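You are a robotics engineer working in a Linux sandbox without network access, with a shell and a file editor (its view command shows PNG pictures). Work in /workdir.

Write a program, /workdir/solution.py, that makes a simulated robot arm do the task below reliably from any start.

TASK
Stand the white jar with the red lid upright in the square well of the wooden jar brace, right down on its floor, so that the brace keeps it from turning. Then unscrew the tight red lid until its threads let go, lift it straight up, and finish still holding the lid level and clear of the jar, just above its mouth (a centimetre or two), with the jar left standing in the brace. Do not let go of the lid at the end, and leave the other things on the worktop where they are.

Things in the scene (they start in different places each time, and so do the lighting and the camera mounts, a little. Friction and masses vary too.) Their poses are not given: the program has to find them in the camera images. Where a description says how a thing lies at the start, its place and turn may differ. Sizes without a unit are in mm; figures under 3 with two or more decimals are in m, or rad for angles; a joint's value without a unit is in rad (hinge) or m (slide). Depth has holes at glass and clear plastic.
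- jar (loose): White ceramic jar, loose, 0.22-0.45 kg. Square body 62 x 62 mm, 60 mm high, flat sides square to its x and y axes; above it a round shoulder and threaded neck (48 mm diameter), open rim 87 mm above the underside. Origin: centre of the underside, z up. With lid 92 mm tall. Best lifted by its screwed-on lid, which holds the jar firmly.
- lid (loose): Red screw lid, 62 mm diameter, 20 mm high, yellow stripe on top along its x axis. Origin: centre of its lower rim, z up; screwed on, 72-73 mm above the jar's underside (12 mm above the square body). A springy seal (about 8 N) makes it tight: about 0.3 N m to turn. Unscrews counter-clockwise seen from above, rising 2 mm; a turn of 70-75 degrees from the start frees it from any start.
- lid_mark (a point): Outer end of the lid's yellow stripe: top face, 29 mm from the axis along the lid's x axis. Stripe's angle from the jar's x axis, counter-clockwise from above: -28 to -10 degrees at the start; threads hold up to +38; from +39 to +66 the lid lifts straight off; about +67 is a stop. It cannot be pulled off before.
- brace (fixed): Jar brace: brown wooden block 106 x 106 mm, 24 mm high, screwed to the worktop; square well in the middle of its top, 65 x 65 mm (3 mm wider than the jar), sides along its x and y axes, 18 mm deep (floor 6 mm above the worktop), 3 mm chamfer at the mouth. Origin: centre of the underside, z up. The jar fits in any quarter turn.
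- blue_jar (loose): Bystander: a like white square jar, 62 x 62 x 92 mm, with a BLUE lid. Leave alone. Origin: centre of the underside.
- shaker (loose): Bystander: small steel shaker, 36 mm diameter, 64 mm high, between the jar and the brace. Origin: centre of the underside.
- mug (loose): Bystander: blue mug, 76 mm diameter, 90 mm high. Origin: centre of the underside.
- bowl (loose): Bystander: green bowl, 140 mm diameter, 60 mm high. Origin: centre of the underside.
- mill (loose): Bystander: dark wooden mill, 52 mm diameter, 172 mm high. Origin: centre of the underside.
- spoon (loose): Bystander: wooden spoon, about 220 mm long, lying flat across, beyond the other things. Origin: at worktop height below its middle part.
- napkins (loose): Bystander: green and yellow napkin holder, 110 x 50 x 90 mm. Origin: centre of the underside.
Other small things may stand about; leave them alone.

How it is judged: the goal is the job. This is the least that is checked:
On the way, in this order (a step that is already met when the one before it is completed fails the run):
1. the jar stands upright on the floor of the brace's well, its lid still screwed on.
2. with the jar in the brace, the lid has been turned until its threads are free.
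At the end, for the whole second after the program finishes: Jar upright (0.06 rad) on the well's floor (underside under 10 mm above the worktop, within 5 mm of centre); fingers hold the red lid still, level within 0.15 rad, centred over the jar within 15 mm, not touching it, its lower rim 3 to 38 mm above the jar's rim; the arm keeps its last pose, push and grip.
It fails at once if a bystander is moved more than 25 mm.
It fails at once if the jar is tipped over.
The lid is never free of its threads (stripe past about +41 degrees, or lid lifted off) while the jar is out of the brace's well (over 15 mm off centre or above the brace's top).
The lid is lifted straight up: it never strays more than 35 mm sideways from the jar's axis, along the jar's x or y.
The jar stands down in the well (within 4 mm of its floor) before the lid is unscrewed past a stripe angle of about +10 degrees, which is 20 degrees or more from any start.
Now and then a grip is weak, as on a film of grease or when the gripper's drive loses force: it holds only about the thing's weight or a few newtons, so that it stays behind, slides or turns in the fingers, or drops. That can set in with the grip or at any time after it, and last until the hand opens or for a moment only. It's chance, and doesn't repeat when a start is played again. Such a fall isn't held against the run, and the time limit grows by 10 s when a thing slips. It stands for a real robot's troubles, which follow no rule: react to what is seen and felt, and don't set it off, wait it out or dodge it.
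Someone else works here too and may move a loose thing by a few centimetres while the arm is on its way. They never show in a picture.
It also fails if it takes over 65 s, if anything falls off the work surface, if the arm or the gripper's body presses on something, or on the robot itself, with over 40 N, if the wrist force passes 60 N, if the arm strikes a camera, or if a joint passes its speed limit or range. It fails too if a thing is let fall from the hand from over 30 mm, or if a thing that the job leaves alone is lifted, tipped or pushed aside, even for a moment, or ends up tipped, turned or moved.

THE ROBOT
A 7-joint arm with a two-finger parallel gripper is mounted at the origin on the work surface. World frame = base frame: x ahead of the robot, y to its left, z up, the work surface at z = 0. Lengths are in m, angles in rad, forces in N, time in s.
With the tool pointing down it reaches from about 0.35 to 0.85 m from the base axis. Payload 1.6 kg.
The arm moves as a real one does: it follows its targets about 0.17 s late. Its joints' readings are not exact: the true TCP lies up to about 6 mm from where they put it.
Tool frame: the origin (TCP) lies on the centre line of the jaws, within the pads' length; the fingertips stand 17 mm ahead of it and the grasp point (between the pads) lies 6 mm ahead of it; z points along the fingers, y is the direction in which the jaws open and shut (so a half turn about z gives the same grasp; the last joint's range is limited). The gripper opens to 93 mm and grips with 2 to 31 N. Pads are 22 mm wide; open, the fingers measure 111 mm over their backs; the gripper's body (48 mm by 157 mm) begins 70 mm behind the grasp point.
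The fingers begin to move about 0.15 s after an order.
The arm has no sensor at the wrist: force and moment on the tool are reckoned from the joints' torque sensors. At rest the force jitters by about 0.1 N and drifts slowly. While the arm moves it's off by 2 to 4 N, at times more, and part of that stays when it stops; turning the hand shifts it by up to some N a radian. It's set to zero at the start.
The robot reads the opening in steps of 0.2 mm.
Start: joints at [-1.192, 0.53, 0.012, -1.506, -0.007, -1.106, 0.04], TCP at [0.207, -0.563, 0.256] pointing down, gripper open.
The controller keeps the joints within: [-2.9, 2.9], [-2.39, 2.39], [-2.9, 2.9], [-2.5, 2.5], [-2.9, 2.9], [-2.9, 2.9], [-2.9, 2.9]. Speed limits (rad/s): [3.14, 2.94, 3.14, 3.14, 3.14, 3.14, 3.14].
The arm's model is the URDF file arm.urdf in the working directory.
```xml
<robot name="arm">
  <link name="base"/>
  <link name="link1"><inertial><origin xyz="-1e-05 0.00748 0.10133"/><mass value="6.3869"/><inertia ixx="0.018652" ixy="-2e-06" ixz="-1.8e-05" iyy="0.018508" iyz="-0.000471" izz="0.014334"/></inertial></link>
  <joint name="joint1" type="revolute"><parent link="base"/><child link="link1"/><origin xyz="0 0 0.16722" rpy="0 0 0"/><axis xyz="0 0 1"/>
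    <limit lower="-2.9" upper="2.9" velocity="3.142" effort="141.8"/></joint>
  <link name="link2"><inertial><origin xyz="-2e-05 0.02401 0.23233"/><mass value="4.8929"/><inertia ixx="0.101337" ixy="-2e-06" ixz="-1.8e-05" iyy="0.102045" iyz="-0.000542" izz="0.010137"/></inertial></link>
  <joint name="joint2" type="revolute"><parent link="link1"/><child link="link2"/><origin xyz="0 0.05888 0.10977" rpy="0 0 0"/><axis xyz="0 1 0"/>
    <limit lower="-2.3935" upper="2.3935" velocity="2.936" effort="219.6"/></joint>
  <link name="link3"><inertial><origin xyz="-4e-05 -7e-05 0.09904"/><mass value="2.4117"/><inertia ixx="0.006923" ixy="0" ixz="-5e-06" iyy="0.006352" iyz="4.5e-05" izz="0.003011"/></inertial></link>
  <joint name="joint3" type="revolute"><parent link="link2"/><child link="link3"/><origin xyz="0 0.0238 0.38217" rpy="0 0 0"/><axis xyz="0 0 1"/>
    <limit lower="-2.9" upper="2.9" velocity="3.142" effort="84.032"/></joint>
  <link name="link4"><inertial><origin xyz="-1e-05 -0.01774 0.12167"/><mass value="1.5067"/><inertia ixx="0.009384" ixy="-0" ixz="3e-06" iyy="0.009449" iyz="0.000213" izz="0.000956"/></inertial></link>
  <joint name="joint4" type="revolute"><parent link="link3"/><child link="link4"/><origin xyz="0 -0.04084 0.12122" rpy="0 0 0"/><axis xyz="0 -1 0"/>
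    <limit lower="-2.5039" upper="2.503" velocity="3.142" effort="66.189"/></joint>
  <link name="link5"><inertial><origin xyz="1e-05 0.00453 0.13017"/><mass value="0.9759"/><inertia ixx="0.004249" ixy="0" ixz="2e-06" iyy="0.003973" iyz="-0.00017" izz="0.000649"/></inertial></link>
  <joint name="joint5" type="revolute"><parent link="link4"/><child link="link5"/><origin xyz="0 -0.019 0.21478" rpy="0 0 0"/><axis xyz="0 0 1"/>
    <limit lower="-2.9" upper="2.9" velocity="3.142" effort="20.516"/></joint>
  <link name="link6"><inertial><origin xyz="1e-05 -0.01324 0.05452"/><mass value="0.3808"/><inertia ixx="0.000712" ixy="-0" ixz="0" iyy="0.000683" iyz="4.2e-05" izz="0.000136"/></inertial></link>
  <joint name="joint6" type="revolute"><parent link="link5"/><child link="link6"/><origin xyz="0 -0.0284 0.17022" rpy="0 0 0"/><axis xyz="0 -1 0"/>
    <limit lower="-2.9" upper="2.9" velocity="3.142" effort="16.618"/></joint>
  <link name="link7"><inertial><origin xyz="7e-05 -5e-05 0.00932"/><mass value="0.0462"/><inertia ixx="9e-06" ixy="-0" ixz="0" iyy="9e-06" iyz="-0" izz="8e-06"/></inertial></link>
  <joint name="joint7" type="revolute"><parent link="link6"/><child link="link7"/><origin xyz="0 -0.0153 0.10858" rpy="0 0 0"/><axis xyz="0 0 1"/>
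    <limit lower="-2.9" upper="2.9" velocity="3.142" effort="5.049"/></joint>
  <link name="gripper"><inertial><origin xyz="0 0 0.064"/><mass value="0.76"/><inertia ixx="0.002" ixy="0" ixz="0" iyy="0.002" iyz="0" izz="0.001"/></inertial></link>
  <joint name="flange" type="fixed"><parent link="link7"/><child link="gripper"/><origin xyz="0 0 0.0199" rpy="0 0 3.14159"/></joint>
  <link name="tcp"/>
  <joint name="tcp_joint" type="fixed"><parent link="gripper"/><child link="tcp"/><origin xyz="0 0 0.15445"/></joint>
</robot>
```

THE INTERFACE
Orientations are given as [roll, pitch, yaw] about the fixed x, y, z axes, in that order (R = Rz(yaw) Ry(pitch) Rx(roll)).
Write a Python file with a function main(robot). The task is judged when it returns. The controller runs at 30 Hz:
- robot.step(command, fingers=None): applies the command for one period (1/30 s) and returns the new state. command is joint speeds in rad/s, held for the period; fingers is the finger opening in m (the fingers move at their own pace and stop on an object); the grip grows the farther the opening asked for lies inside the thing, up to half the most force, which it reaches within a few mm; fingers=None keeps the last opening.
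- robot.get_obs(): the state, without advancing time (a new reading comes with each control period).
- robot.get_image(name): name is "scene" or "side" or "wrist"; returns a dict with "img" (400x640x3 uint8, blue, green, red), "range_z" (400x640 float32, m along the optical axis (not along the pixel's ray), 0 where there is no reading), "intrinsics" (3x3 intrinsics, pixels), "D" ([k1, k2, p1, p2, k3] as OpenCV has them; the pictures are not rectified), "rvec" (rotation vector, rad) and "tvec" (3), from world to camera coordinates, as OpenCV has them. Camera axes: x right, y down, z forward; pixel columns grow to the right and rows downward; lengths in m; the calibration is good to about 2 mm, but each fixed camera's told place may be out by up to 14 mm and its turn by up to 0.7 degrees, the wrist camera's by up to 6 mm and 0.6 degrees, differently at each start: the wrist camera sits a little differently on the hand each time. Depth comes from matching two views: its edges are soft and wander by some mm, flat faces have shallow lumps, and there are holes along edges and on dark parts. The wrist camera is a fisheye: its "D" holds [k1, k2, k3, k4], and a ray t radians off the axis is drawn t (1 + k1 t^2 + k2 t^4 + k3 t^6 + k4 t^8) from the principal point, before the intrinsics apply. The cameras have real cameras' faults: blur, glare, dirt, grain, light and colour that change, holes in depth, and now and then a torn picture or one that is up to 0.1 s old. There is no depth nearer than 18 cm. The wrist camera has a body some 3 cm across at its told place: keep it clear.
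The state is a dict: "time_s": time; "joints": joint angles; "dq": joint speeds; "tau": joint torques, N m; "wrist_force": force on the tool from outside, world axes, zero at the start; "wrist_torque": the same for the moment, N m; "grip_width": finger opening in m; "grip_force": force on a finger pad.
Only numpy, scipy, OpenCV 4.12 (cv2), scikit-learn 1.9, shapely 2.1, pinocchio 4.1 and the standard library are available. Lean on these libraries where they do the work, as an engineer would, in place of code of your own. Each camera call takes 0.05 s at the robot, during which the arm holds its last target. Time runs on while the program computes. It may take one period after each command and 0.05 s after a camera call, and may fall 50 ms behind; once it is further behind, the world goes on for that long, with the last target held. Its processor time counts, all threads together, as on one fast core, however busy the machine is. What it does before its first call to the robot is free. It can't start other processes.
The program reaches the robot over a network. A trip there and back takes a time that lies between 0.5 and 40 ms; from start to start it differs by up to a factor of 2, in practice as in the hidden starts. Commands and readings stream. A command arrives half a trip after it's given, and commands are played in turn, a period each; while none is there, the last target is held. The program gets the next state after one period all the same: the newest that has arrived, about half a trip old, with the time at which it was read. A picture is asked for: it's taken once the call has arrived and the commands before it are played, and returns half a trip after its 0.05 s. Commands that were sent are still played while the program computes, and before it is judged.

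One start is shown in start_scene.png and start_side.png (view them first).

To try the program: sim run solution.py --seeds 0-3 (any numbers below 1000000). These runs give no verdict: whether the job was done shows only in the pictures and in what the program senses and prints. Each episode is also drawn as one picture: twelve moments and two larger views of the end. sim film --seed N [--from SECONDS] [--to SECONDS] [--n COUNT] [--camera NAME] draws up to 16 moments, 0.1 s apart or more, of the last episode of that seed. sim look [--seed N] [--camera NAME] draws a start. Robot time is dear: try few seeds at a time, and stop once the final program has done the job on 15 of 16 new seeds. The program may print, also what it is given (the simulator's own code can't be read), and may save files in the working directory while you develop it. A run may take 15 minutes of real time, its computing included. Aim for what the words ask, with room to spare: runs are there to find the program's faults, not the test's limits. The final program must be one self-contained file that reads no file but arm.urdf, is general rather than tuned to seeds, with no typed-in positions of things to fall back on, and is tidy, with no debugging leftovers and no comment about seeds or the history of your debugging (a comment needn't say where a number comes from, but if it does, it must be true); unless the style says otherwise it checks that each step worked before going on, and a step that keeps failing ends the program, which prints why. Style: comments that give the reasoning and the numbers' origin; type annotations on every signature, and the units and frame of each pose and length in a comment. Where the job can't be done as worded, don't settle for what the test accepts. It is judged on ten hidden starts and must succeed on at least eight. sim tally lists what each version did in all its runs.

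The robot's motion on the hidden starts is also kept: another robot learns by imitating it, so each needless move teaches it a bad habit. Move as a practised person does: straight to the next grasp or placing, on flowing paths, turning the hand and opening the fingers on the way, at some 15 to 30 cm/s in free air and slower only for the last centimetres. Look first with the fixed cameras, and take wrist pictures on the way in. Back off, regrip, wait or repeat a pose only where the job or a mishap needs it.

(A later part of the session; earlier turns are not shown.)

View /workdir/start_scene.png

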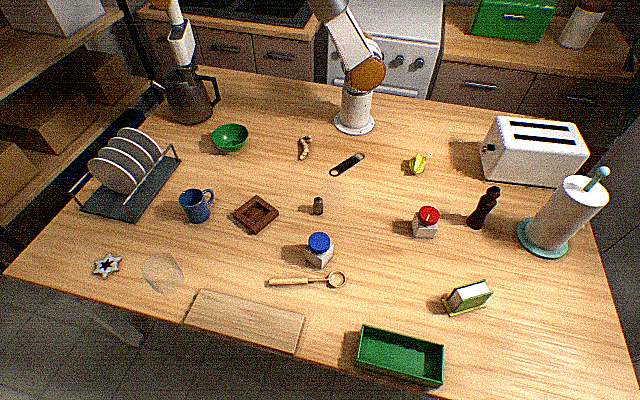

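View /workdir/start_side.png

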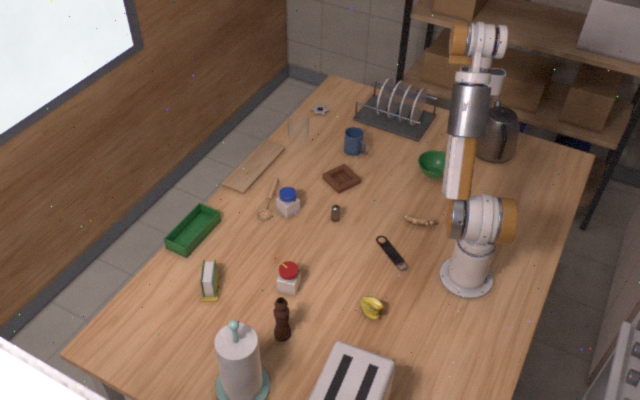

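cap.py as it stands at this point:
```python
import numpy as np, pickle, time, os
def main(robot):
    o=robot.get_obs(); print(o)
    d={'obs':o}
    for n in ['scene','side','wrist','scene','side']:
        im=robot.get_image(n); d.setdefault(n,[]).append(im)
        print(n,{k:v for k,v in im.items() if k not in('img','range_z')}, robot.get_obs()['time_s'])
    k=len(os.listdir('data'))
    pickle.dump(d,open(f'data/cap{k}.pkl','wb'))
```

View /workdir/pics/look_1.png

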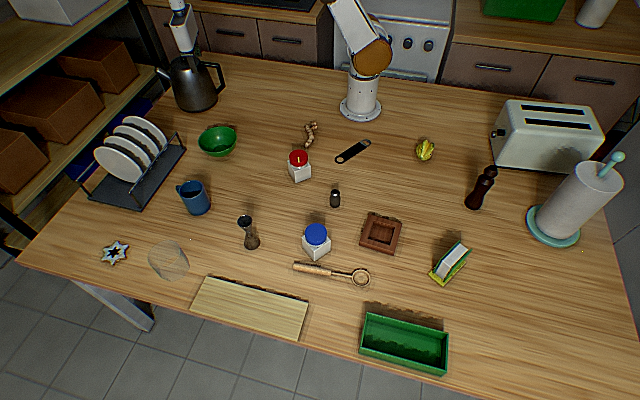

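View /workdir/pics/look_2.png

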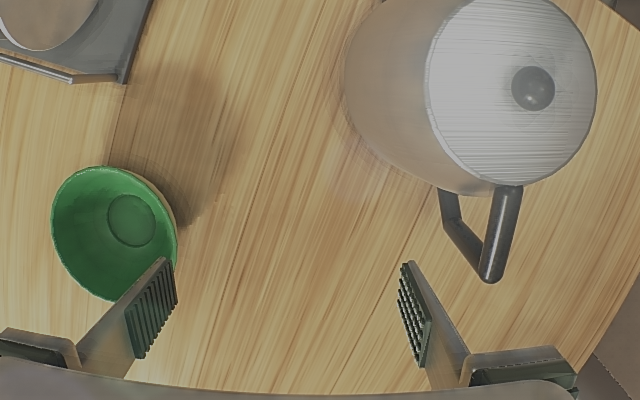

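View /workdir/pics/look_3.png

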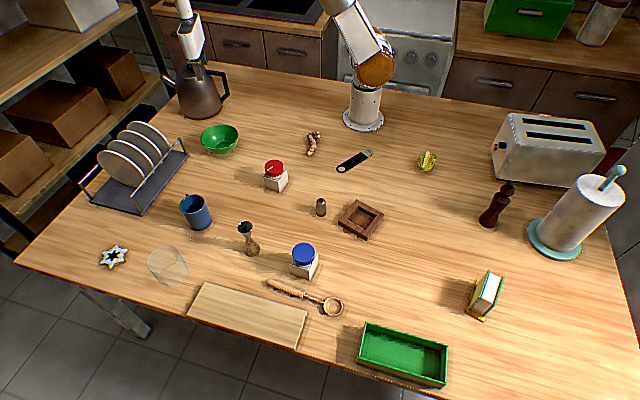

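```bash
cd /workdir; sim run cap.py --seeds 2-7 >/dev/null; cat > an.py <<'E'
import numpy as np, pickle, cv2, pinocchio as pin
np.set_printoptions(precision=4,suppress=True)
m=pin.buildModelFromUrdf('arm.urdf'); D=m.createData(); fid=m.getFrameId('tcp')
def cloud(im):
    u,v=np.meshgrid(np.arange(640.),np.arange(400.)); p=np.stack([u,v],-1).reshape(-1,1,2)
    n=(cv2.fisheye.undistortPoints(p,im['intrinsics'],im['D']) if len(im['D'])==4 else cv2.undistortPoints(p,im['intrinsics'],im['D'])).reshape(400,640,2)
    R=cv2.Rodrigues(im['rvec'])[0]
    return (np.dstack([n,np.ones((400,640))])*im['range_z'][...,None]-im['tvec'])@R
if __name__=='__main__':
  rows=[]
  for k in range(8):
    d=pickle.load(open(f'data/cap{k}.pkl','rb'))
    pin.framesForwardKinematics(m,D,d['obs']['joints']); T=D.oMf[fid].homogeneous
    for n in ['scene','side','wrist']:
        im=d[n][0]; R=cv2.Rodrigues(im['rvec'])[0]; C=np.eye(4); C[:3,:3]=R.T; C[:3,3]=-R.T@im['tvec']
        if k<2: print(n,C[:3,3], C[:3,2])
        if n=='wrist' and k<2: print(T); print(np.linalg.inv(T)@C)
    row=[]
    for n in ['scene','side']:
        im=d[n][0];P=cloud(im)
        z=cv2.applyColorMap(np.clip((P[...,2]+.02)/.13*255,0,255).astype(np.uint8),cv2.COLORMAP_TURBO); z[im['range_z']==0]=0
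        s=(slice(110,310),slice(200,520)) if n=='scene' else (slice(130,330),slice(180,500))
        row+=[im['img'][s],z[s]]
    rows.append(np.hstack(row))
  cv2.imwrite('pics/a.png',cv2.resize(np.vstack(rows[:4]),None,fx=1.5,fy=1.5))
  cv2.imwrite('pics/b.png',cv2.resize(np.vstack(rows[4:]),None,fx=1.5,fy=1.5))
E
python3 an.py
```

View /workdir/pics/a.png

View /workdir/pics/b.png

```text
scene [1.1642 0.1546 0.8914] [-0.5788 -0.1685 -0.7978]
side [-0.1421  1.3408  1.5546] [ 0.3142 -0.6451 -0.6965]
wrist [ 0.217  -0.6381  0.3895] [-0.0951  0.2588 -0.9613]
[[ 0.3446 -0.9388  0.0001  0.2068]
 [-0.9388 -0.3446  0.0001 -0.5632]
 [-0.0001 -0.0001 -1.      0.2555]
 [ 0.      0.      0.      1.    ]]
[[ 0.     -0.9613 -0.2756  0.0738]
 [ 1.     -0.      0.0002  0.0162]
 [-0.0002 -0.2756  0.9613 -0.134 ]
 [ 0.      0.      0.      1.    ]]
scene [1.1766 0.1316 0.8986] [-0.6152 -0.141  -0.7757]
side [-0.1588  1.3442  1.5578] [ 0.3253 -0.6351 -0.7006]
wrist [ 0.217  -0.6381  0.3895] [-0.0951  0.2587 -0.9613]
[[ 0.3446 -0.9388  0.0001  0.2068]
 [-0.9388 -0.3446  0.0001 -0.5632]
 [-0.0001 -0.0001 -1.      0.2555]
 [ 0.      0.      0.      1.    ]]
[[ 0.     -0.9613 -0.2756  0.0738]
 [ 1.     -0.      0.0002  0.0162]
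 [-0.0002 -0.2756  0.9613 -0.134 ]
 [ 0.      0.      0.      1.    ]]
```

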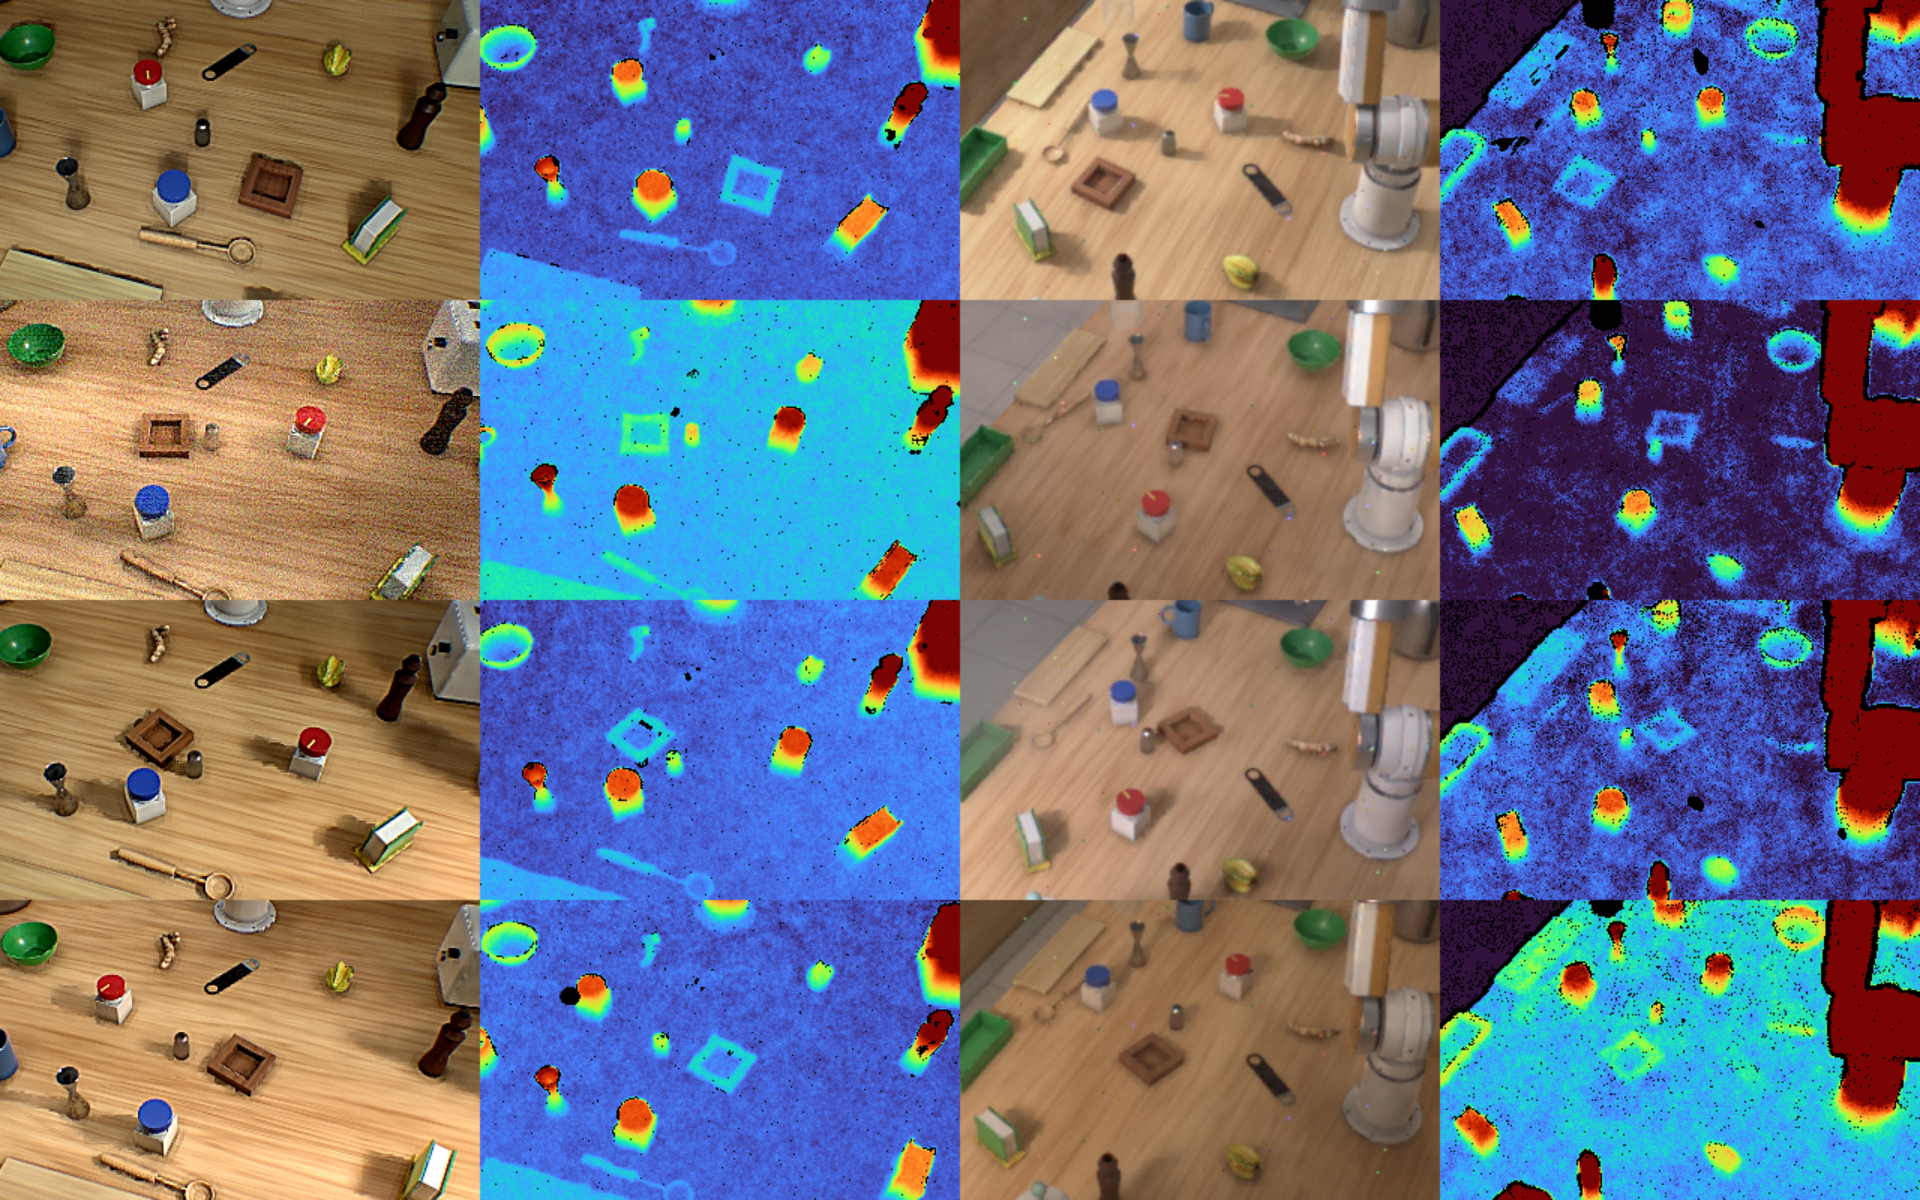

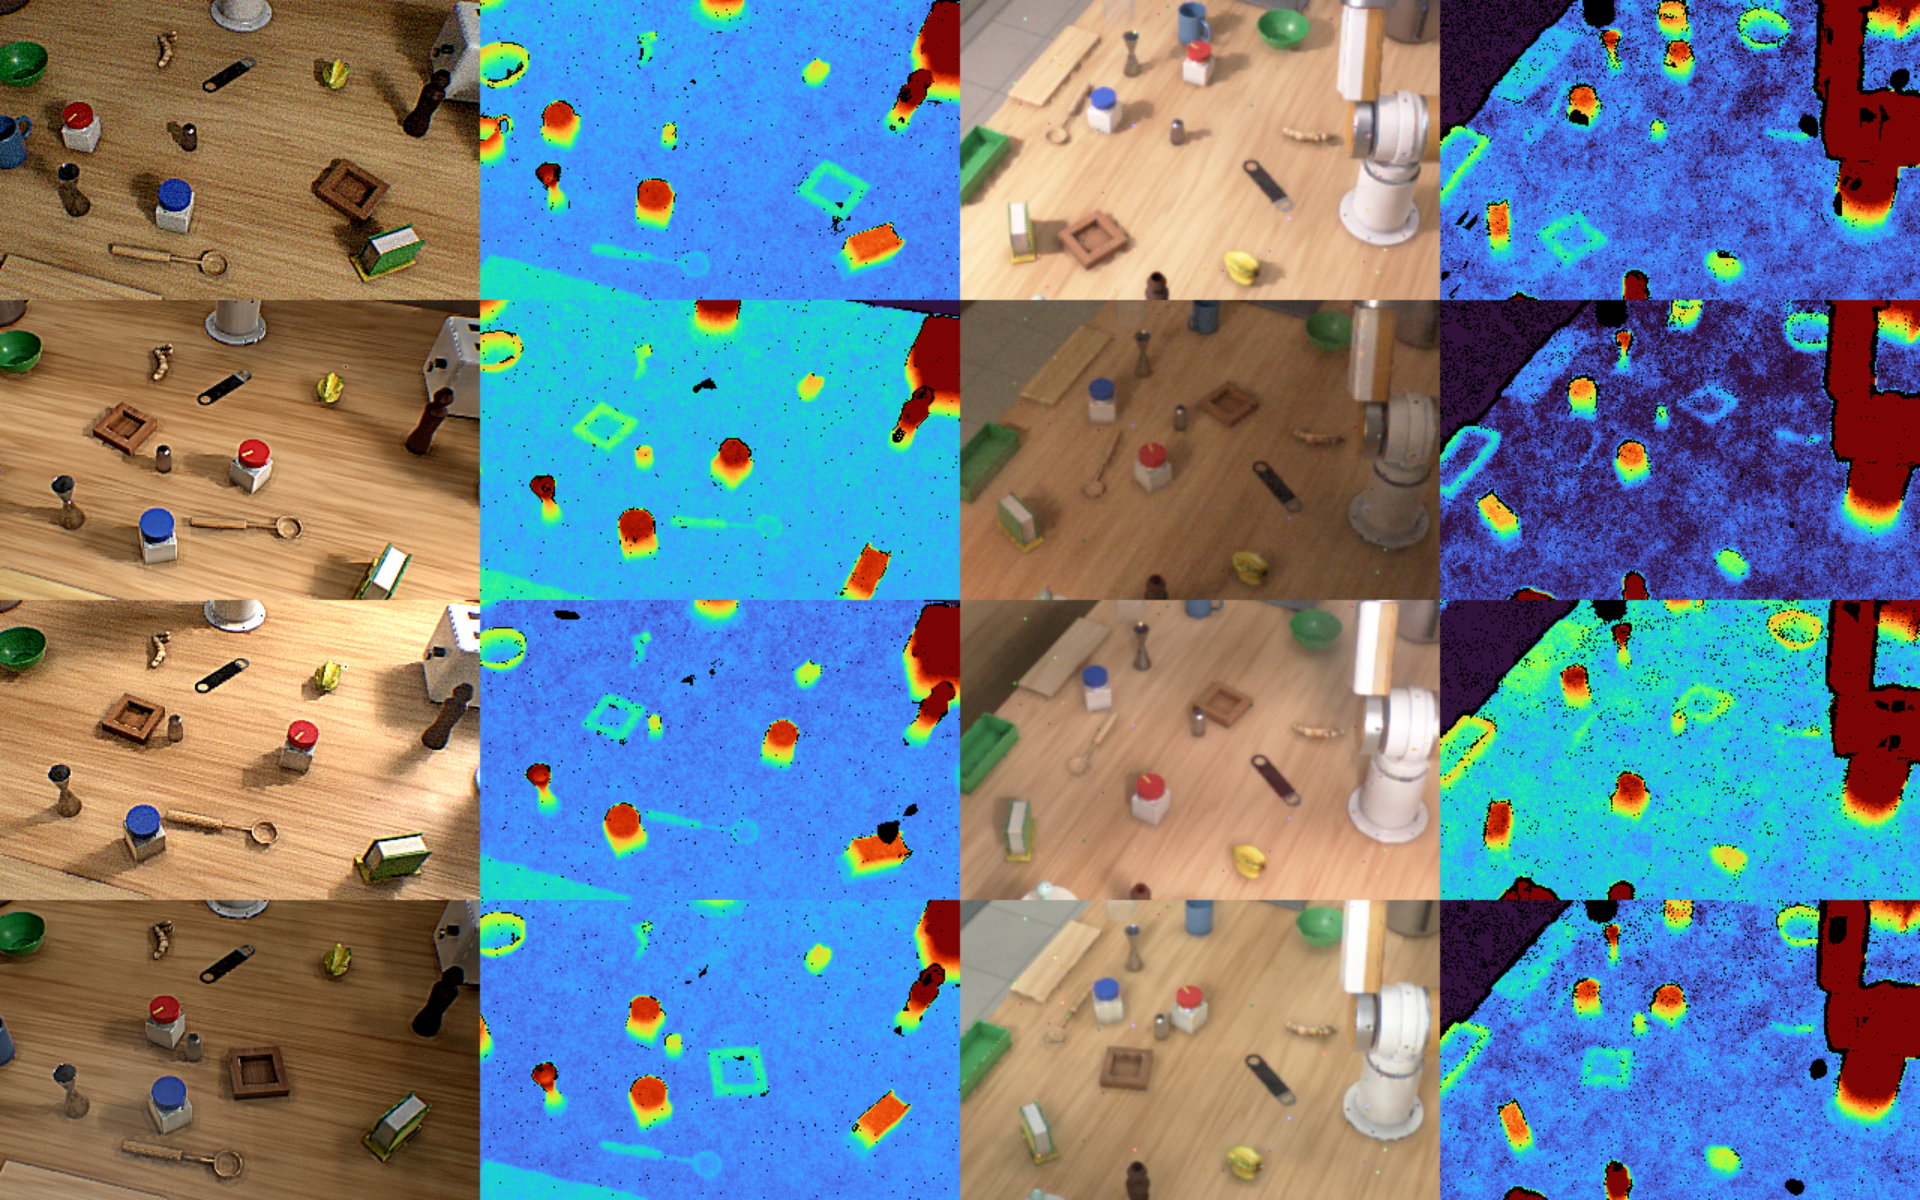

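```bash
cd /workdir; cat > lib0.py <<'E'
import numpy as np, cv2, pinocchio as pin, time
from an import cloud
DT=1/30
m=pin.buildModelFromUrdf('arm.urdf'); D=m.createData(); fid=m.getFrameId('tcp')
def fk(q):
    pin.framesForwardKinematics(m,D,q); return D.oMf[fid].homogeneous.copy()
def Rz(a): c,s=np.cos(a),np.sin(a); return np.array([[c,-s,0],[s,c,0],[0,0,1]])
DOWN=np.diag([1.,-1,-1])
def ik(q,p):
    q=q.copy(); R=Rz(p[3])@DOWN
    for i in range(3):
        T=fk(q); e=np.r_[p[:3]-T[:3,3],pin.log3(R@T[:3,:3].T)]
        J=pin.computeFrameJacobian(m,D,q,fid,pin.LOCAL_WORLD_ALIGNED); J[:,2]=0
        q+=J.T@np.linalg.solve(J@J.T+1e-6*np.eye(6),e)
    return q
def coarse(im):
    P=cloud(im); ok=im['range_z']>0
    ok&=(np.hypot(P[...,0],P[...,1])<.9)&(P[...,0]>.2)&(abs(P[...,1])<.6)
    S=P[ok][::7]; w=abs(S[:,2]-np.median(S[:,2]))<.02
    for t in(.01,.006,.004):
        c=np.linalg.lstsq(np.c_[S[w,:2],np.ones(w.sum())],S[w,2],rcond=None)[0]; w=abs(S[:,2]-S[:,:2]@c[:2]-c[2])<t
    P[...,2]-=P[...,:2]@c[:2]+c[2]
    b=cv2.GaussianBlur(im['img'],(3,3),0).astype(np.float32)
    red=ok&(b[...,2]>2*b[...,1])&(b[...,2]>2*b[...,0])&(abs(P[...,2]-.092)<.008)&(b[...,2]>50)
    n,l,st,_=cv2.connectedComponentsWithStats(cv2.dilate(red.astype(np.uint8),np.ones((3,3))));k=1+np.argmax(st[1:,4])
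    jar=P[(l==k)&red].mean(0)
    C=.004;S=P[ok];ij=((S[:,:2]-[.2,-.6])/C).astype(int);H=np.zeros((176,301),np.float32);N=H.copy()
    np.add.at(H,tuple(ij.T),np.clip(S[:,2],0,.05));np.add.at(N,tuple(ij.T),1)
    V=(N>0).astype(np.float32);H/=np.maximum(N,1)
    g=np.arange(-17,18)*C;X,Y=np.meshgrid(g,g,indexing='ij');best=(-9,)
    top=V*(np.exp(-((H-.023)/.007)**2)*2-1);low=V*((H<.013)*2-1.).astype(np.float32)
    for a in np.radians(np.arange(0,90,6)):
        r=np.maximum(abs(X*np.cos(a)+Y*np.sin(a)),abs(-X*np.sin(a)+Y*np.cos(a)))
        k1=((r>.035)&(r<.053)).astype(np.float32);k2=((r<.03)|((r>.056)&(r<.068))).astype(np.float32)
        s=cv2.filter2D(top,-1,k1/k1.sum())+cv2.filter2D(low,-1,k2/k2.sum())
        i=np.unravel_index(s.argmax(),s.shape)
        if s[i]>best[0]:best=(s[i],.2+(i[0]+.5)*C,-.6+(i[1]+.5)*C,a)
    return jar,np.array(best),c
if __name__=='__main__':
    import pickle
    for k in range(8):
        d=pickle.load(open(f'data/cap{k}.pkl','rb'))
        for n in['scene','side']:
            t=time.time();print(k,n,*coarse(d[n][0]),round(time.time()-t,2))
E
python3 lib0.py
python3 - <<'E'
import pickle,numpy as np
from an import cloud
d=pickle.load(open('/workdir/data/cap0.pkl','rb'));P=cloud(d['scene'][0]);ok=d['scene'][0]['range_z']>0
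P=P[ok]
for x in np.arange(0.1,0.9,.05):
    print('%.2f'%x,' '.join('%3d'%(1000*max(P[(abs(P[:,0]-x)<.025)&(abs(P[:,1]-y)<.025),2],default=0)) for y in np.arange(-.7,.7,.05)))
E
```

```text
0 scene [ 0.4256 -0.1315  0.0909] [1.3181 0.594  0.178  1.4661] [ 0.0031  0.0048 -0.0103] 0.16
0 side [ 0.4005 -0.1309  0.0916] [0.5702 0.582  0.166  1.4661] [-0.0006 -0.0028 -0.007 ] 0.12
1 scene [0.4397 0.2368 0.0922] [ 1.0946  0.486  -0.058   0.2094] [-0.0044  0.0085  0.0126] 0.13
1 side [0.4218 0.2495 0.0932] [ 0.3828  0.486  -0.058   0.2094] [-0.0071  0.0025 -0.0168] 0.12
2 scene [0.4779 0.2676 0.0918] [ 1.1572  0.494  -0.05    1.1519] [-0.0017  0.0097 -0.0041] 0.15
2 side [0.497  0.2711 0.0926] [ 0.388   0.526  -0.054   1.1519] [ 0.0081  0.003  -0.0127] 0.13
3 scene [ 0.4533 -0.2108  0.091 ] [1.2328 0.518  0.102  1.2566] [ 0.0026 -0.0039 -0.0063] 0.13
3 side [ 0.4437 -0.2103  0.09  ] [0.3186 0.526  0.086  1.1519] [ 0.0035 -0.0117  0.0126] 0.13
4 scene [ 0.5586 -0.2499  0.0906] [1.2351 0.53   0.33   1.0472] [-0.0039 -0.0055  0.0074] 0.13
4 side [ 0.5514 -0.2289  0.0938] [0.5517 0.546  0.342  1.1519] [ 0.0078  0.0049 -0.007 ] 0.12
5 scene [0.5137 0.133  0.0914] [ 0.9304  0.45   -0.17    1.2566] [-0.0079 -0.0017  0.0168] 0.13
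5 side [0.5076 0.1454 0.0924] [ 0.3075  0.454  -0.17    1.2566] [-0.0031  0.0036 -0.0117] 0.13
6 scene [0.4715 0.2311 0.0918] [ 1.0019  0.466  -0.142   1.3614] [ 0.0045  0.0022 -0.0001] 0.13
6 side [0.4619 0.2499 0.0896] [ 0.2804  0.466  -0.126   0.    ] [ 0.0086 -0.0019  0.0118] 0.12
7 scene [ 0.4938 -0.0545  0.0919] [1.3338 0.546  0.15   0.3142] [-0.006   0.0036  0.0058] 0.13
7 side [ 0.5018 -0.0473  0.0905] [0.4474 0.566  0.15   0.3142] [ 0.0018  0.0006 -0.    ] 0.12
0.10 168 178 380 146  -6  -5  -6  -2  -5  -4  -2  -2   0 296 432 378 312  -1  -1  -2  -1  -3   1   0 177 178 177 180
0.15 185 211 409 400  -6  -3  -2   0  -3  -1  -4 459 465 464 461 379  -4  -5   0  30  16  -1  -1   0 174 179 179 178
0.20 167 178 261 437  -6  -1  -1  -4  -5  -3  10  26 470 428  -1   0  -3  -2  -2  49  42  -3   0   0 174 180 180 177
0.25  -5  -5 441 443 396   0  -3  -5  -4  -3  -5  16  -3  -3  -3   2  -2  -2  -1  52  42  -2   0  29 149 156   0   0
0.30  -6  -5  -6 396 392  45  11  -4  -4  -1   0  15  -2   0   0   0  -1  -2   0  -2   0   0  -2  25  21   2   1   4
0.35  16  11  -4  33  48  46  43  -3  -3  -4  29  18  13  -2  -2   0   0  -2  -2  -1  -1   0   1 140 123  -1   1 221
0.40   2  21  75  31  48  21  46  -5  -3  -3  54  85  88   0  -3  -3  -2  -2  -2  -3  -2  -2 117 165  21   0 228 311
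0.45 156 160 136   1  39  42  47  -3  -3  -2  -2  85  85  -3  18  -4  -3   0   0  -1   0  -1   0  33   0   2 233 313
0.50 161 161 141  -3  -6  -5  -4  -3  -1  -4  -4  -3  -2  -2  56  53  -2   1  -1   0  -1  -2   1   0   0   0   3 232
0.55 163 158 133  -3   7  23  15  -2  -2  -3  -1  -2  -2   0  53  54  -2  20  20  17   0   0  26   6   3   0   0  -1
0.60 163 160 138   2  51  74  78  -5  -3  -1  -3  -3  -2  10  19  -2   2  19  20  16   1  39  78  27   0   0   0   0
0.65   7  39  81  -1  42  75  78  74  -1  23  15  -1  -2  35  86  79   9  21  21   8   0  81  82   0   1   2  -1   0
0.70   7  18  76  -2  -5  -5  75  -3  -2   2 108  31  -2  85  89  86  -2   0  -2  -1   0  82  82   0   0   2   0   1
0.75  -3  -4  -4  -4  -6  -3  -5  -1  -2  -4 107  26  -1  12  53  15   5   7   2   0   0   0   0  -1   0   0   0   1
0.80  -5  -4  -5  -3  -3  -6  -5  -4  -3  -1  -2  -3  -1  -2  -1  -1  -1   3   0   0   0   0   0   0   0   0   2   0
0.85  -5  -5   6   6  -2  -4  -3  -5  -4  13  12  12  11  11  11   7  -2  -2  44  43  42  44  44   1   1   0   0   1
```

```bash
cd /workdir; (sed 's/^from an import cloud//; /^if __name__/,$d' lib0.py; sed -n '/^def cloud/,/^    return/p' an.py; cat <<'E'
import pickle,os
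def main(robot):
    o=robot.get_obs(); S={'q':o['joints'].copy()}; log=[];pics=[]
    T=fk(S['q']); S['p']=np.r_[T[:3,3],np.arctan2(T[1,0],T[0,0])]
    sc=robot.get_image('scene'); jar,br,_=coarse(sc)
    def pic(tag):
        a=robot.get_obs(); im=robot.get_image('wrist'); pics.append(dict(im,tag=tag,obs=robot.get_obs(),before=a,p=S['p'].copy()))
    def go(p,T,at=()):
        p0=S['p'];n=int(T*30)
        for i in range(1,n+1):
            s=i/n; S['p']=p0+(np.array(p)-p0)*(10*s**3-15*s**4+6*s**5);q=ik(S['q'],S['p'])
            o=robot.step((q-S['q'])/DT);S['q']=q;log.append(dict(o,qc=q,p=S['p']))
            if i in [int(a*n) for a in at]: pic('move')
    yj=np.arctan2(jar[1],jar[0]);yb=np.arctan2(br[2],br[1])
    go([*jar[:2],.22,yj],2.8,(.6,.75));go(S['p'],.5);pic('jar')
    for z in(.16,.125): go([*jar[:2],z,yj],.6);go(S['p'],.4);pic('jar')
    go([*br[1:3],.2,yb],1.8,(.5,));go(S['p'],.4);pic('brace')
    go([*br[1:3],.12,yb],.8);go(S['p'],.5);pic('brace')
    k=len([f for f in os.listdir('data') if f.startswith('w')])
    pickle.dump(dict(log=log,pics=pics,jar=jar,br=br,scene=sc),open(f'data/w{k}.pkl','wb'))
E
) > cap2.py; sim run cap2.py --seeds 0-2
cat > an2.py <<'E'
from lib0 import *
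import pickle
rows=[]
for k in range(3):
    d=pickle.load(open(f'data/w{k}.pkl','rb'));p=d['pics']
    rows.append(np.vstack([p[i]['img'] for i in (1,2,4,7)]))
    for im in p:
        R=cv2.Rodrigues(im['rvec'])[0]; C=np.eye(4); C[:3,:3]=R.T; C[:3,3]=-R.T@im['tvec']
        P=cloud(im);ok=im['range_z']>0
        b=im['img'].astype(float);red=ok&(b[...,2]>1.8*b[...,1])&(P[...,2]>.08)
        S=P[ok][::7]; w=abs(S[:,2]-np.median(S[:,2]))<.02
        for t in(.01,.006,.004):
            c=np.linalg.lstsq(np.c_[S[w,:2]-C[:2,3],np.ones(w.sum())],S[w,2],rcond=None)[0]; w=abs(S[:,2]-(S[:,:2]-C[:2,3])@c[:2]-c[2])<t
        print(k,im['tag'],round(im['obs']['time_s']-im['before']['time_s'],3),(np.linalg.inv(fk(im['obs']['joints']))@C)[:3,3],fk(im['obs']['joints'])[:3,3]-im['p'][:3],c,P[red].mean(0) if red.any() else '')
cv2.imwrite('pics/a.png',np.hstack(rows))
for o in d['log'][::6]: print(round(o['time_s'],2),o['p'],fk(o['joints'])[:3,3]-o['p'][:3],o['wrist_force'].round(1),o['wrist_torque'].round(2))
E
python3 an2.py
```

View /workdir/pics/a.png

```text
seed 0: ran (10.83 s, 0.11 s of it while the program computed)
  peaks (forces smoothed over 0.04 s; joint_speed as a share of its limit): {'wrist_N': 1.9, 'joint_speed': 0.49}
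seed 1: ran (10.77 s, 0.07 s of it while the program computed)
  peaks (forces smoothed over 0.04 s; joint_speed as a share of its limit): {'wrist_N': 1.16, 'joint_speed': 0.21}
seed 2: ran (10.86 s, 0.08 s of it while the program computed)
  peaks (forces smoothed over 0.04 s; joint_speed as a share of its limit): {'wrist_N': 1.95, 'joint_speed': 0.49}
seed 0 drawn, picture: /workdir/pics/film_11_0.png
seed 1 drawn, picture: /workdir/pics/film_11_1.png
seed 2 drawn, picture: /workdir/pics/film_11_2.png
3 run
0 move 0.067 [ 0.0764  0.0339 -0.1351] [-0.015  -0.0306  0.0034] [0.0075 0.0009 0.0048] [ 0.4115 -0.1374  0.0957]
0 move 0.067 [ 0.0732  0.029  -0.1345] [-0.0103 -0.0204  0.0028] [0.0065 0.0031 0.0046] [ 0.4137 -0.1332  0.0963]
0 jar 0.067 [ 0.0738  0.0163 -0.134 ] [-0.     -0.0001  0.    ] [0.0053 0.0044 0.0045] [ 0.4145 -0.13    0.0965]
0 jar 0.067 [ 0.0739  0.0162 -0.134 ] [ 0.0004 -0.0001  0.0006] [0.0051 0.0042 0.0042] [ 0.4158 -0.1312  0.0957]
0 jar 0.067 [ 0.0738  0.0162 -0.134 ] [ 0.0002 -0.0001  0.0002] [0.0051 0.0037 0.0041] [ 0.4053 -0.1278  0.0949]
0 move 0.067 [ 0.066   0.034  -0.1302] [-0.0179 -0.0351 -0.0073] [0.0052 0.0059 0.0045] [ 0.4264 -0.13    0.0943]
0 brace 0.067 [ 0.0737  0.0163 -0.134 ] [-0.     -0.0006  0.0003] [0.003  0.0073 0.0056] [0.5862 0.1492 0.1601]
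0 brace 0.067 [ 0.0738  0.0162 -0.134 ] [0.0002 0.     0.0005] [0.0024 0.0069 0.0054] [0.5918 0.1284 0.0916]
1 move 0.075 [ 0.0693  0.0484 -0.1353] [-0.0175 -0.0604  0.0043] [ 0.007  -0.0026  0.0025] 
1 move 0.075 [ 0.0542  0.0506 -0.1359] [-0.0128 -0.0409  0.0027] [0.0066 0.0002 0.0027] [0.4654 0.2353 0.095 ]
1 jar 0.075 [ 0.0738  0.0163 -0.134 ] [ 0.     -0.0002  0.0001] [0.0064 0.0019 0.0032] [0.4804 0.255  0.095 ]
1 jar 0.075 [ 0.0739  0.0162 -0.134 ] [0.0003 0.0001 0.0006] [0.0063 0.0011 0.003 ] [0.481  0.255  0.0949]
1 jar 0.075 [ 0.0738  0.0162 -0.1339] [ 0.0002 -0.      0.0002] [0.0062 0.0007 0.0029] [0.4688 0.2475 0.0945]
1 move 0.075 [ 0.0801 -0.0125 -0.1278] [-0.0009  0.0346 -0.0077] [ 0.007  -0.0005  0.0028] [0.4816 0.2514 0.0944]
1 brace 0.075 [ 0.0738  0.0161 -0.1339] [-0.      0.0003  0.0002] [ 0.0065 -0.0018  0.0029] [ 0.4681 -0.046   0.1632]
1 brace 0.075 [ 0.0738  0.0162 -0.134 ] [ 0.0003 -0.      0.0005] [ 0.0066 -0.0026  0.0028] 
2 move 0.075 [ 0.0637  0.0938 -0.1366] [-0.013  -0.0538  0.0041] [0.0095 0.0091 0.0045] 
2 move 0.067 [ 0.0545  0.0534 -0.136 ] [-0.011  -0.0393  0.0026] [0.0026 0.0126 0.0044] [0.4404 0.2065 0.0963]
2 jar 0.067 [ 0.0738  0.0163 -0.134 ] [ 0.     -0.0002  0.0001] [-0.0017  0.0123  0.0048] [0.4361 0.2361 0.0975]
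2 jar 0.067 [ 0.0739  0.0162 -0.134 ] [0.0003 0.0001 0.0006] [-0.0016  0.0114  0.0047] [0.4371 0.2355 0.0974]
2 jar 0.075 [ 0.0738  0.0162 -0.134 ] [ 0.0002 -0.      0.0002] [-0.0016  0.0111  0.0047] [0.4211 0.2244 0.0969]
2 move 0.067 [ 0.0757 -0.0006 -0.1302] [-0.0044  0.0322 -0.0078] [0.0013 0.0113 0.0047] [0.4493 0.2122 0.0949]
2 brace 0.067 [ 0.0738  0.0161 -0.1339] [-0.0001  0.0003  0.    ] [0.0058 0.0114 0.0048] [0.4304 0.206  0.0894]
2 brace 0.075 [ 0.0738  0.0162 -0.134 ] [ 0.0003 -0.      0.0005] [0.0058 0.0108 0.0048] 
0.2 [ 0.2068 -0.5632  0.2555 -1.219 ] [-0. -0.  0.] [-0.2 -0.1 -0.2] [-0. -0. -0.]
0.4 [ 0.208  -0.5591  0.2553 -1.2103] [-0.0012 -0.0041  0.0004] [ 0.  -0.1  0.1] [-0.03  0.   -0.01]
0.6 [ 0.2135 -0.54    0.2545 -1.1693] [-0.005  -0.0172  0.0007] [-0.3 -1.1 -0.9] [-0.13  0.08 -0.03]
0.8 [ 0.2254 -0.4992  0.2527 -1.0819] [-0.0103 -0.0354  0.0013] [-0.9  0.4 -0.4] [0.09 0.15 0.04]
1.0 [ 0.244  -0.4353  0.2498 -0.945 ] [-0.016  -0.056   0.0025] [-0.7 -0.2 -1. ] [0.01 0.15 0.02]
1.2 [ 0.2686 -0.3508  0.2461 -0.7643] [-0.0207 -0.0742  0.0037] [-1.   0.3 -0.9] [0.05 0.21 0.04]
1.4 [ 0.2975 -0.2517  0.2417 -0.5519] [-0.0237 -0.0873  0.0048] [-2.4  1.2 -1.7] [0.18 0.48 0.11]
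1.6 [ 0.3284 -0.1454  0.237  -0.3243] [-0.0249 -0.0939  0.0055] [-2.9  0.7 -1.4] [0.04 0.53 0.12]
1.8 [ 0.359  -0.0405  0.2323 -0.0997] [-0.0244 -0.0934  0.0057] [-3.6 -1.8 -0.8] [-0.35  0.63  0.1 ]
2.08 [0.3866 0.0545 0.2281 0.1038] [-0.0216 -0.0726  0.004 ] [-5.9 -2.8 -1.4] [-0.45  1.    0.21]
2.27 [0.4094 0.1326 0.2246 0.271 ] [-0.0195 -0.0702  0.0045] [-7.  -1.9 -0.2] [-0.39  1.23  0.33]
2.54 [0.4258 0.189  0.2221 0.3916] [-0.0122 -0.0398  0.0016] [-5.5 -3.4 -0.9] [-0.59  0.9   0.25]
2.74 [0.4354 0.2222 0.2206 0.4627] [-0.0094 -0.0298  0.0022] [-5.7 -3.4 -1.2] [-0.66  0.98  0.3 ]
2.94 [0.4392 0.2353 0.2201 0.4907] [-0.0043 -0.0125  0.0006] [-4.  -3.  -0.2] [-0.57  0.73  0.23]
3.14 [0.4397 0.2368 0.22   0.494 ] [-0.0009 -0.0025  0.0002] [-3.9 -3.9 -1.4] [-0.75  0.67  0.23]
3.34 [0.4397 0.2368 0.22   0.494 ] [-0.0002 -0.0007  0.0004] [-4.2 -3.9 -0.9] [-0.7   0.71  0.24]
3.54 [0.4397 0.2368 0.22   0.494 ] [ 0.     -0.0004  0.0002] [-4.6 -3.8 -0.8] [-0.66  0.77  0.25]
3.81 [0.4397 0.2368 0.2154 0.494 ] [ 0.     -0.0001  0.0046] [-4.7 -3.9 -1.2] [-0.7   0.78  0.26]
4.01 [0.4397 0.2368 0.1838 0.494 ] [0.0015 0.0008 0.028 ] [-5.1 -2.6  0.5] [-0.46  0.91  0.28]
4.21 [0.4397 0.2368 0.1607 0.494 ] [0.0002 0.     0.0192] [-4.7 -2.4 -0.8] [-0.4   0.79  0.25]
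4.41 [0.4397 0.2368 0.16   0.494 ] [-0.0006 -0.0004  0.0009] [-5.6 -3.4 -2.2] [-0.69  0.96  0.31]
4.61 [0.4397 0.2368 0.16   0.494 ] [0.0004 0.0002 0.0007] [-5.8 -3.7 -1.3] [-0.68  0.95  0.3 ]
4.88 [0.4397 0.2368 0.1573 0.494 ] [0.0003 0.0001 0.0032] [-5.7 -3.8 -1.4] [-0.69  0.96  0.3 ]
5.08 [0.4397 0.2368 0.1389 0.494 ] [0.0007 0.0003 0.0166] [-5.4 -4.2 -0.2] [-0.73  0.93  0.3 ]
5.28 [0.4397 0.2368 0.1254 0.494 ] [-0.0002 -0.0002  0.0107] [-5.9 -4.1 -0.1] [-0.69  0.99  0.31]
5.47 [0.4397 0.2368 0.125  0.494 ] [-0.0005 -0.0004  0.0002] [-5.6 -3.6 -0.3] [-0.62  0.93  0.3 ]
5.67 [0.4397 0.2368 0.125  0.494 ] [0.0002 0.     0.0002] [-5.3 -3.8 -0.3] [-0.66  0.94  0.3 ]
5.95 [0.4398 0.2357 0.1253 0.4918] [-0.      0.001  -0.0001] [-5.4 -3.9 -0.5] [-0.66  0.93  0.29]
6.15 [0.4419 0.2229 0.1285 0.4651] [-0.002   0.0118 -0.003 ] [-5.1 -2.8 -1. ] [-0.52  0.88  0.28]
6.35 [0.447  0.1902 0.1369 0.3971] [-0.0044  0.0283 -0.0073] [-4.7 -1.7 -0.8] [-0.37  0.79  0.24]
6.55 [0.455  0.1394 0.1498 0.2916] [-0.0065  0.0435 -0.011 ] [-5.9 -2.2 -0.8] [-0.4  1.   0.3]
6.82 [0.4644 0.0792 0.1651 0.1664] [-0.0045  0.0332 -0.008 ] [-6.  -2.7 -1.2] [-0.41  1.07  0.29]
7.02 [0.4736 0.0209 0.1799 0.0452] [-0.0085  0.0476 -0.0124] [-5.5 -1.4 -1.9] [-0.36  0.93  0.24]
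7.22 [ 0.4807 -0.0245  0.1915 -0.0492] [-0.0068  0.0393 -0.01  ] [-4.4 -0.1 -1. ] [-0.03  0.75  0.2 ]
7.42 [ 0.4848 -0.0504  0.1981 -0.103 ] [-0.0044  0.0222 -0.0058] [-4.9 -2.1 -1.1] [-0.38  0.82  0.18]
7.62 [ 0.486  -0.0579  0.2    -0.1185] [-0.0017  0.0065 -0.0015] [-3.2 -0.2 -0.9] [-0.05  0.55  0.14]
7.82 [ 0.486  -0.058   0.2    -0.1188] [-0.0004  0.0008  0.    ] [-3.1  0.5 -1.3] [0.01 0.55 0.14]
8.02 [ 0.486  -0.058   0.2    -0.1188] [-0.0002  0.0004 -0.    ] [-3.   0.4 -1. ] [0.04 0.54 0.14]
8.28 [ 0.486  -0.058   0.1972 -0.1188] [-0.      0.0001  0.0028] [-3.2  0.4 -1.1] [0.05 0.55 0.14]
8.48 [ 0.486  -0.058   0.1723 -0.1188] [ 0.0016 -0.0001  0.0225] [-3.  -0.6  0.4] [-0.1   0.53  0.13]
8.68 [ 0.486  -0.058   0.1368 -0.1188] [0.0006 0.0001 0.0303] [-4.8 -1.  -0.3] [-0.19  0.82  0.19]
8.88 [ 0.486  -0.058   0.1204 -0.1188] [-0.0006  0.0002  0.0134] [-4.5 -0.4 -0.8] [-0.06  0.75  0.19]
9.08 [ 0.486  -0.058   0.12   -0.1188] [-0.0005  0.0001  0.0007] [-6.  -2.2 -0.2] [-0.37  0.99  0.22]
9.28 [ 0.486  -0.058   0.12   -0.1188] [ 0.0004 -0.      0.0006] [-5.6 -2.   0.3] [-0.33  0.98  0.21]
```

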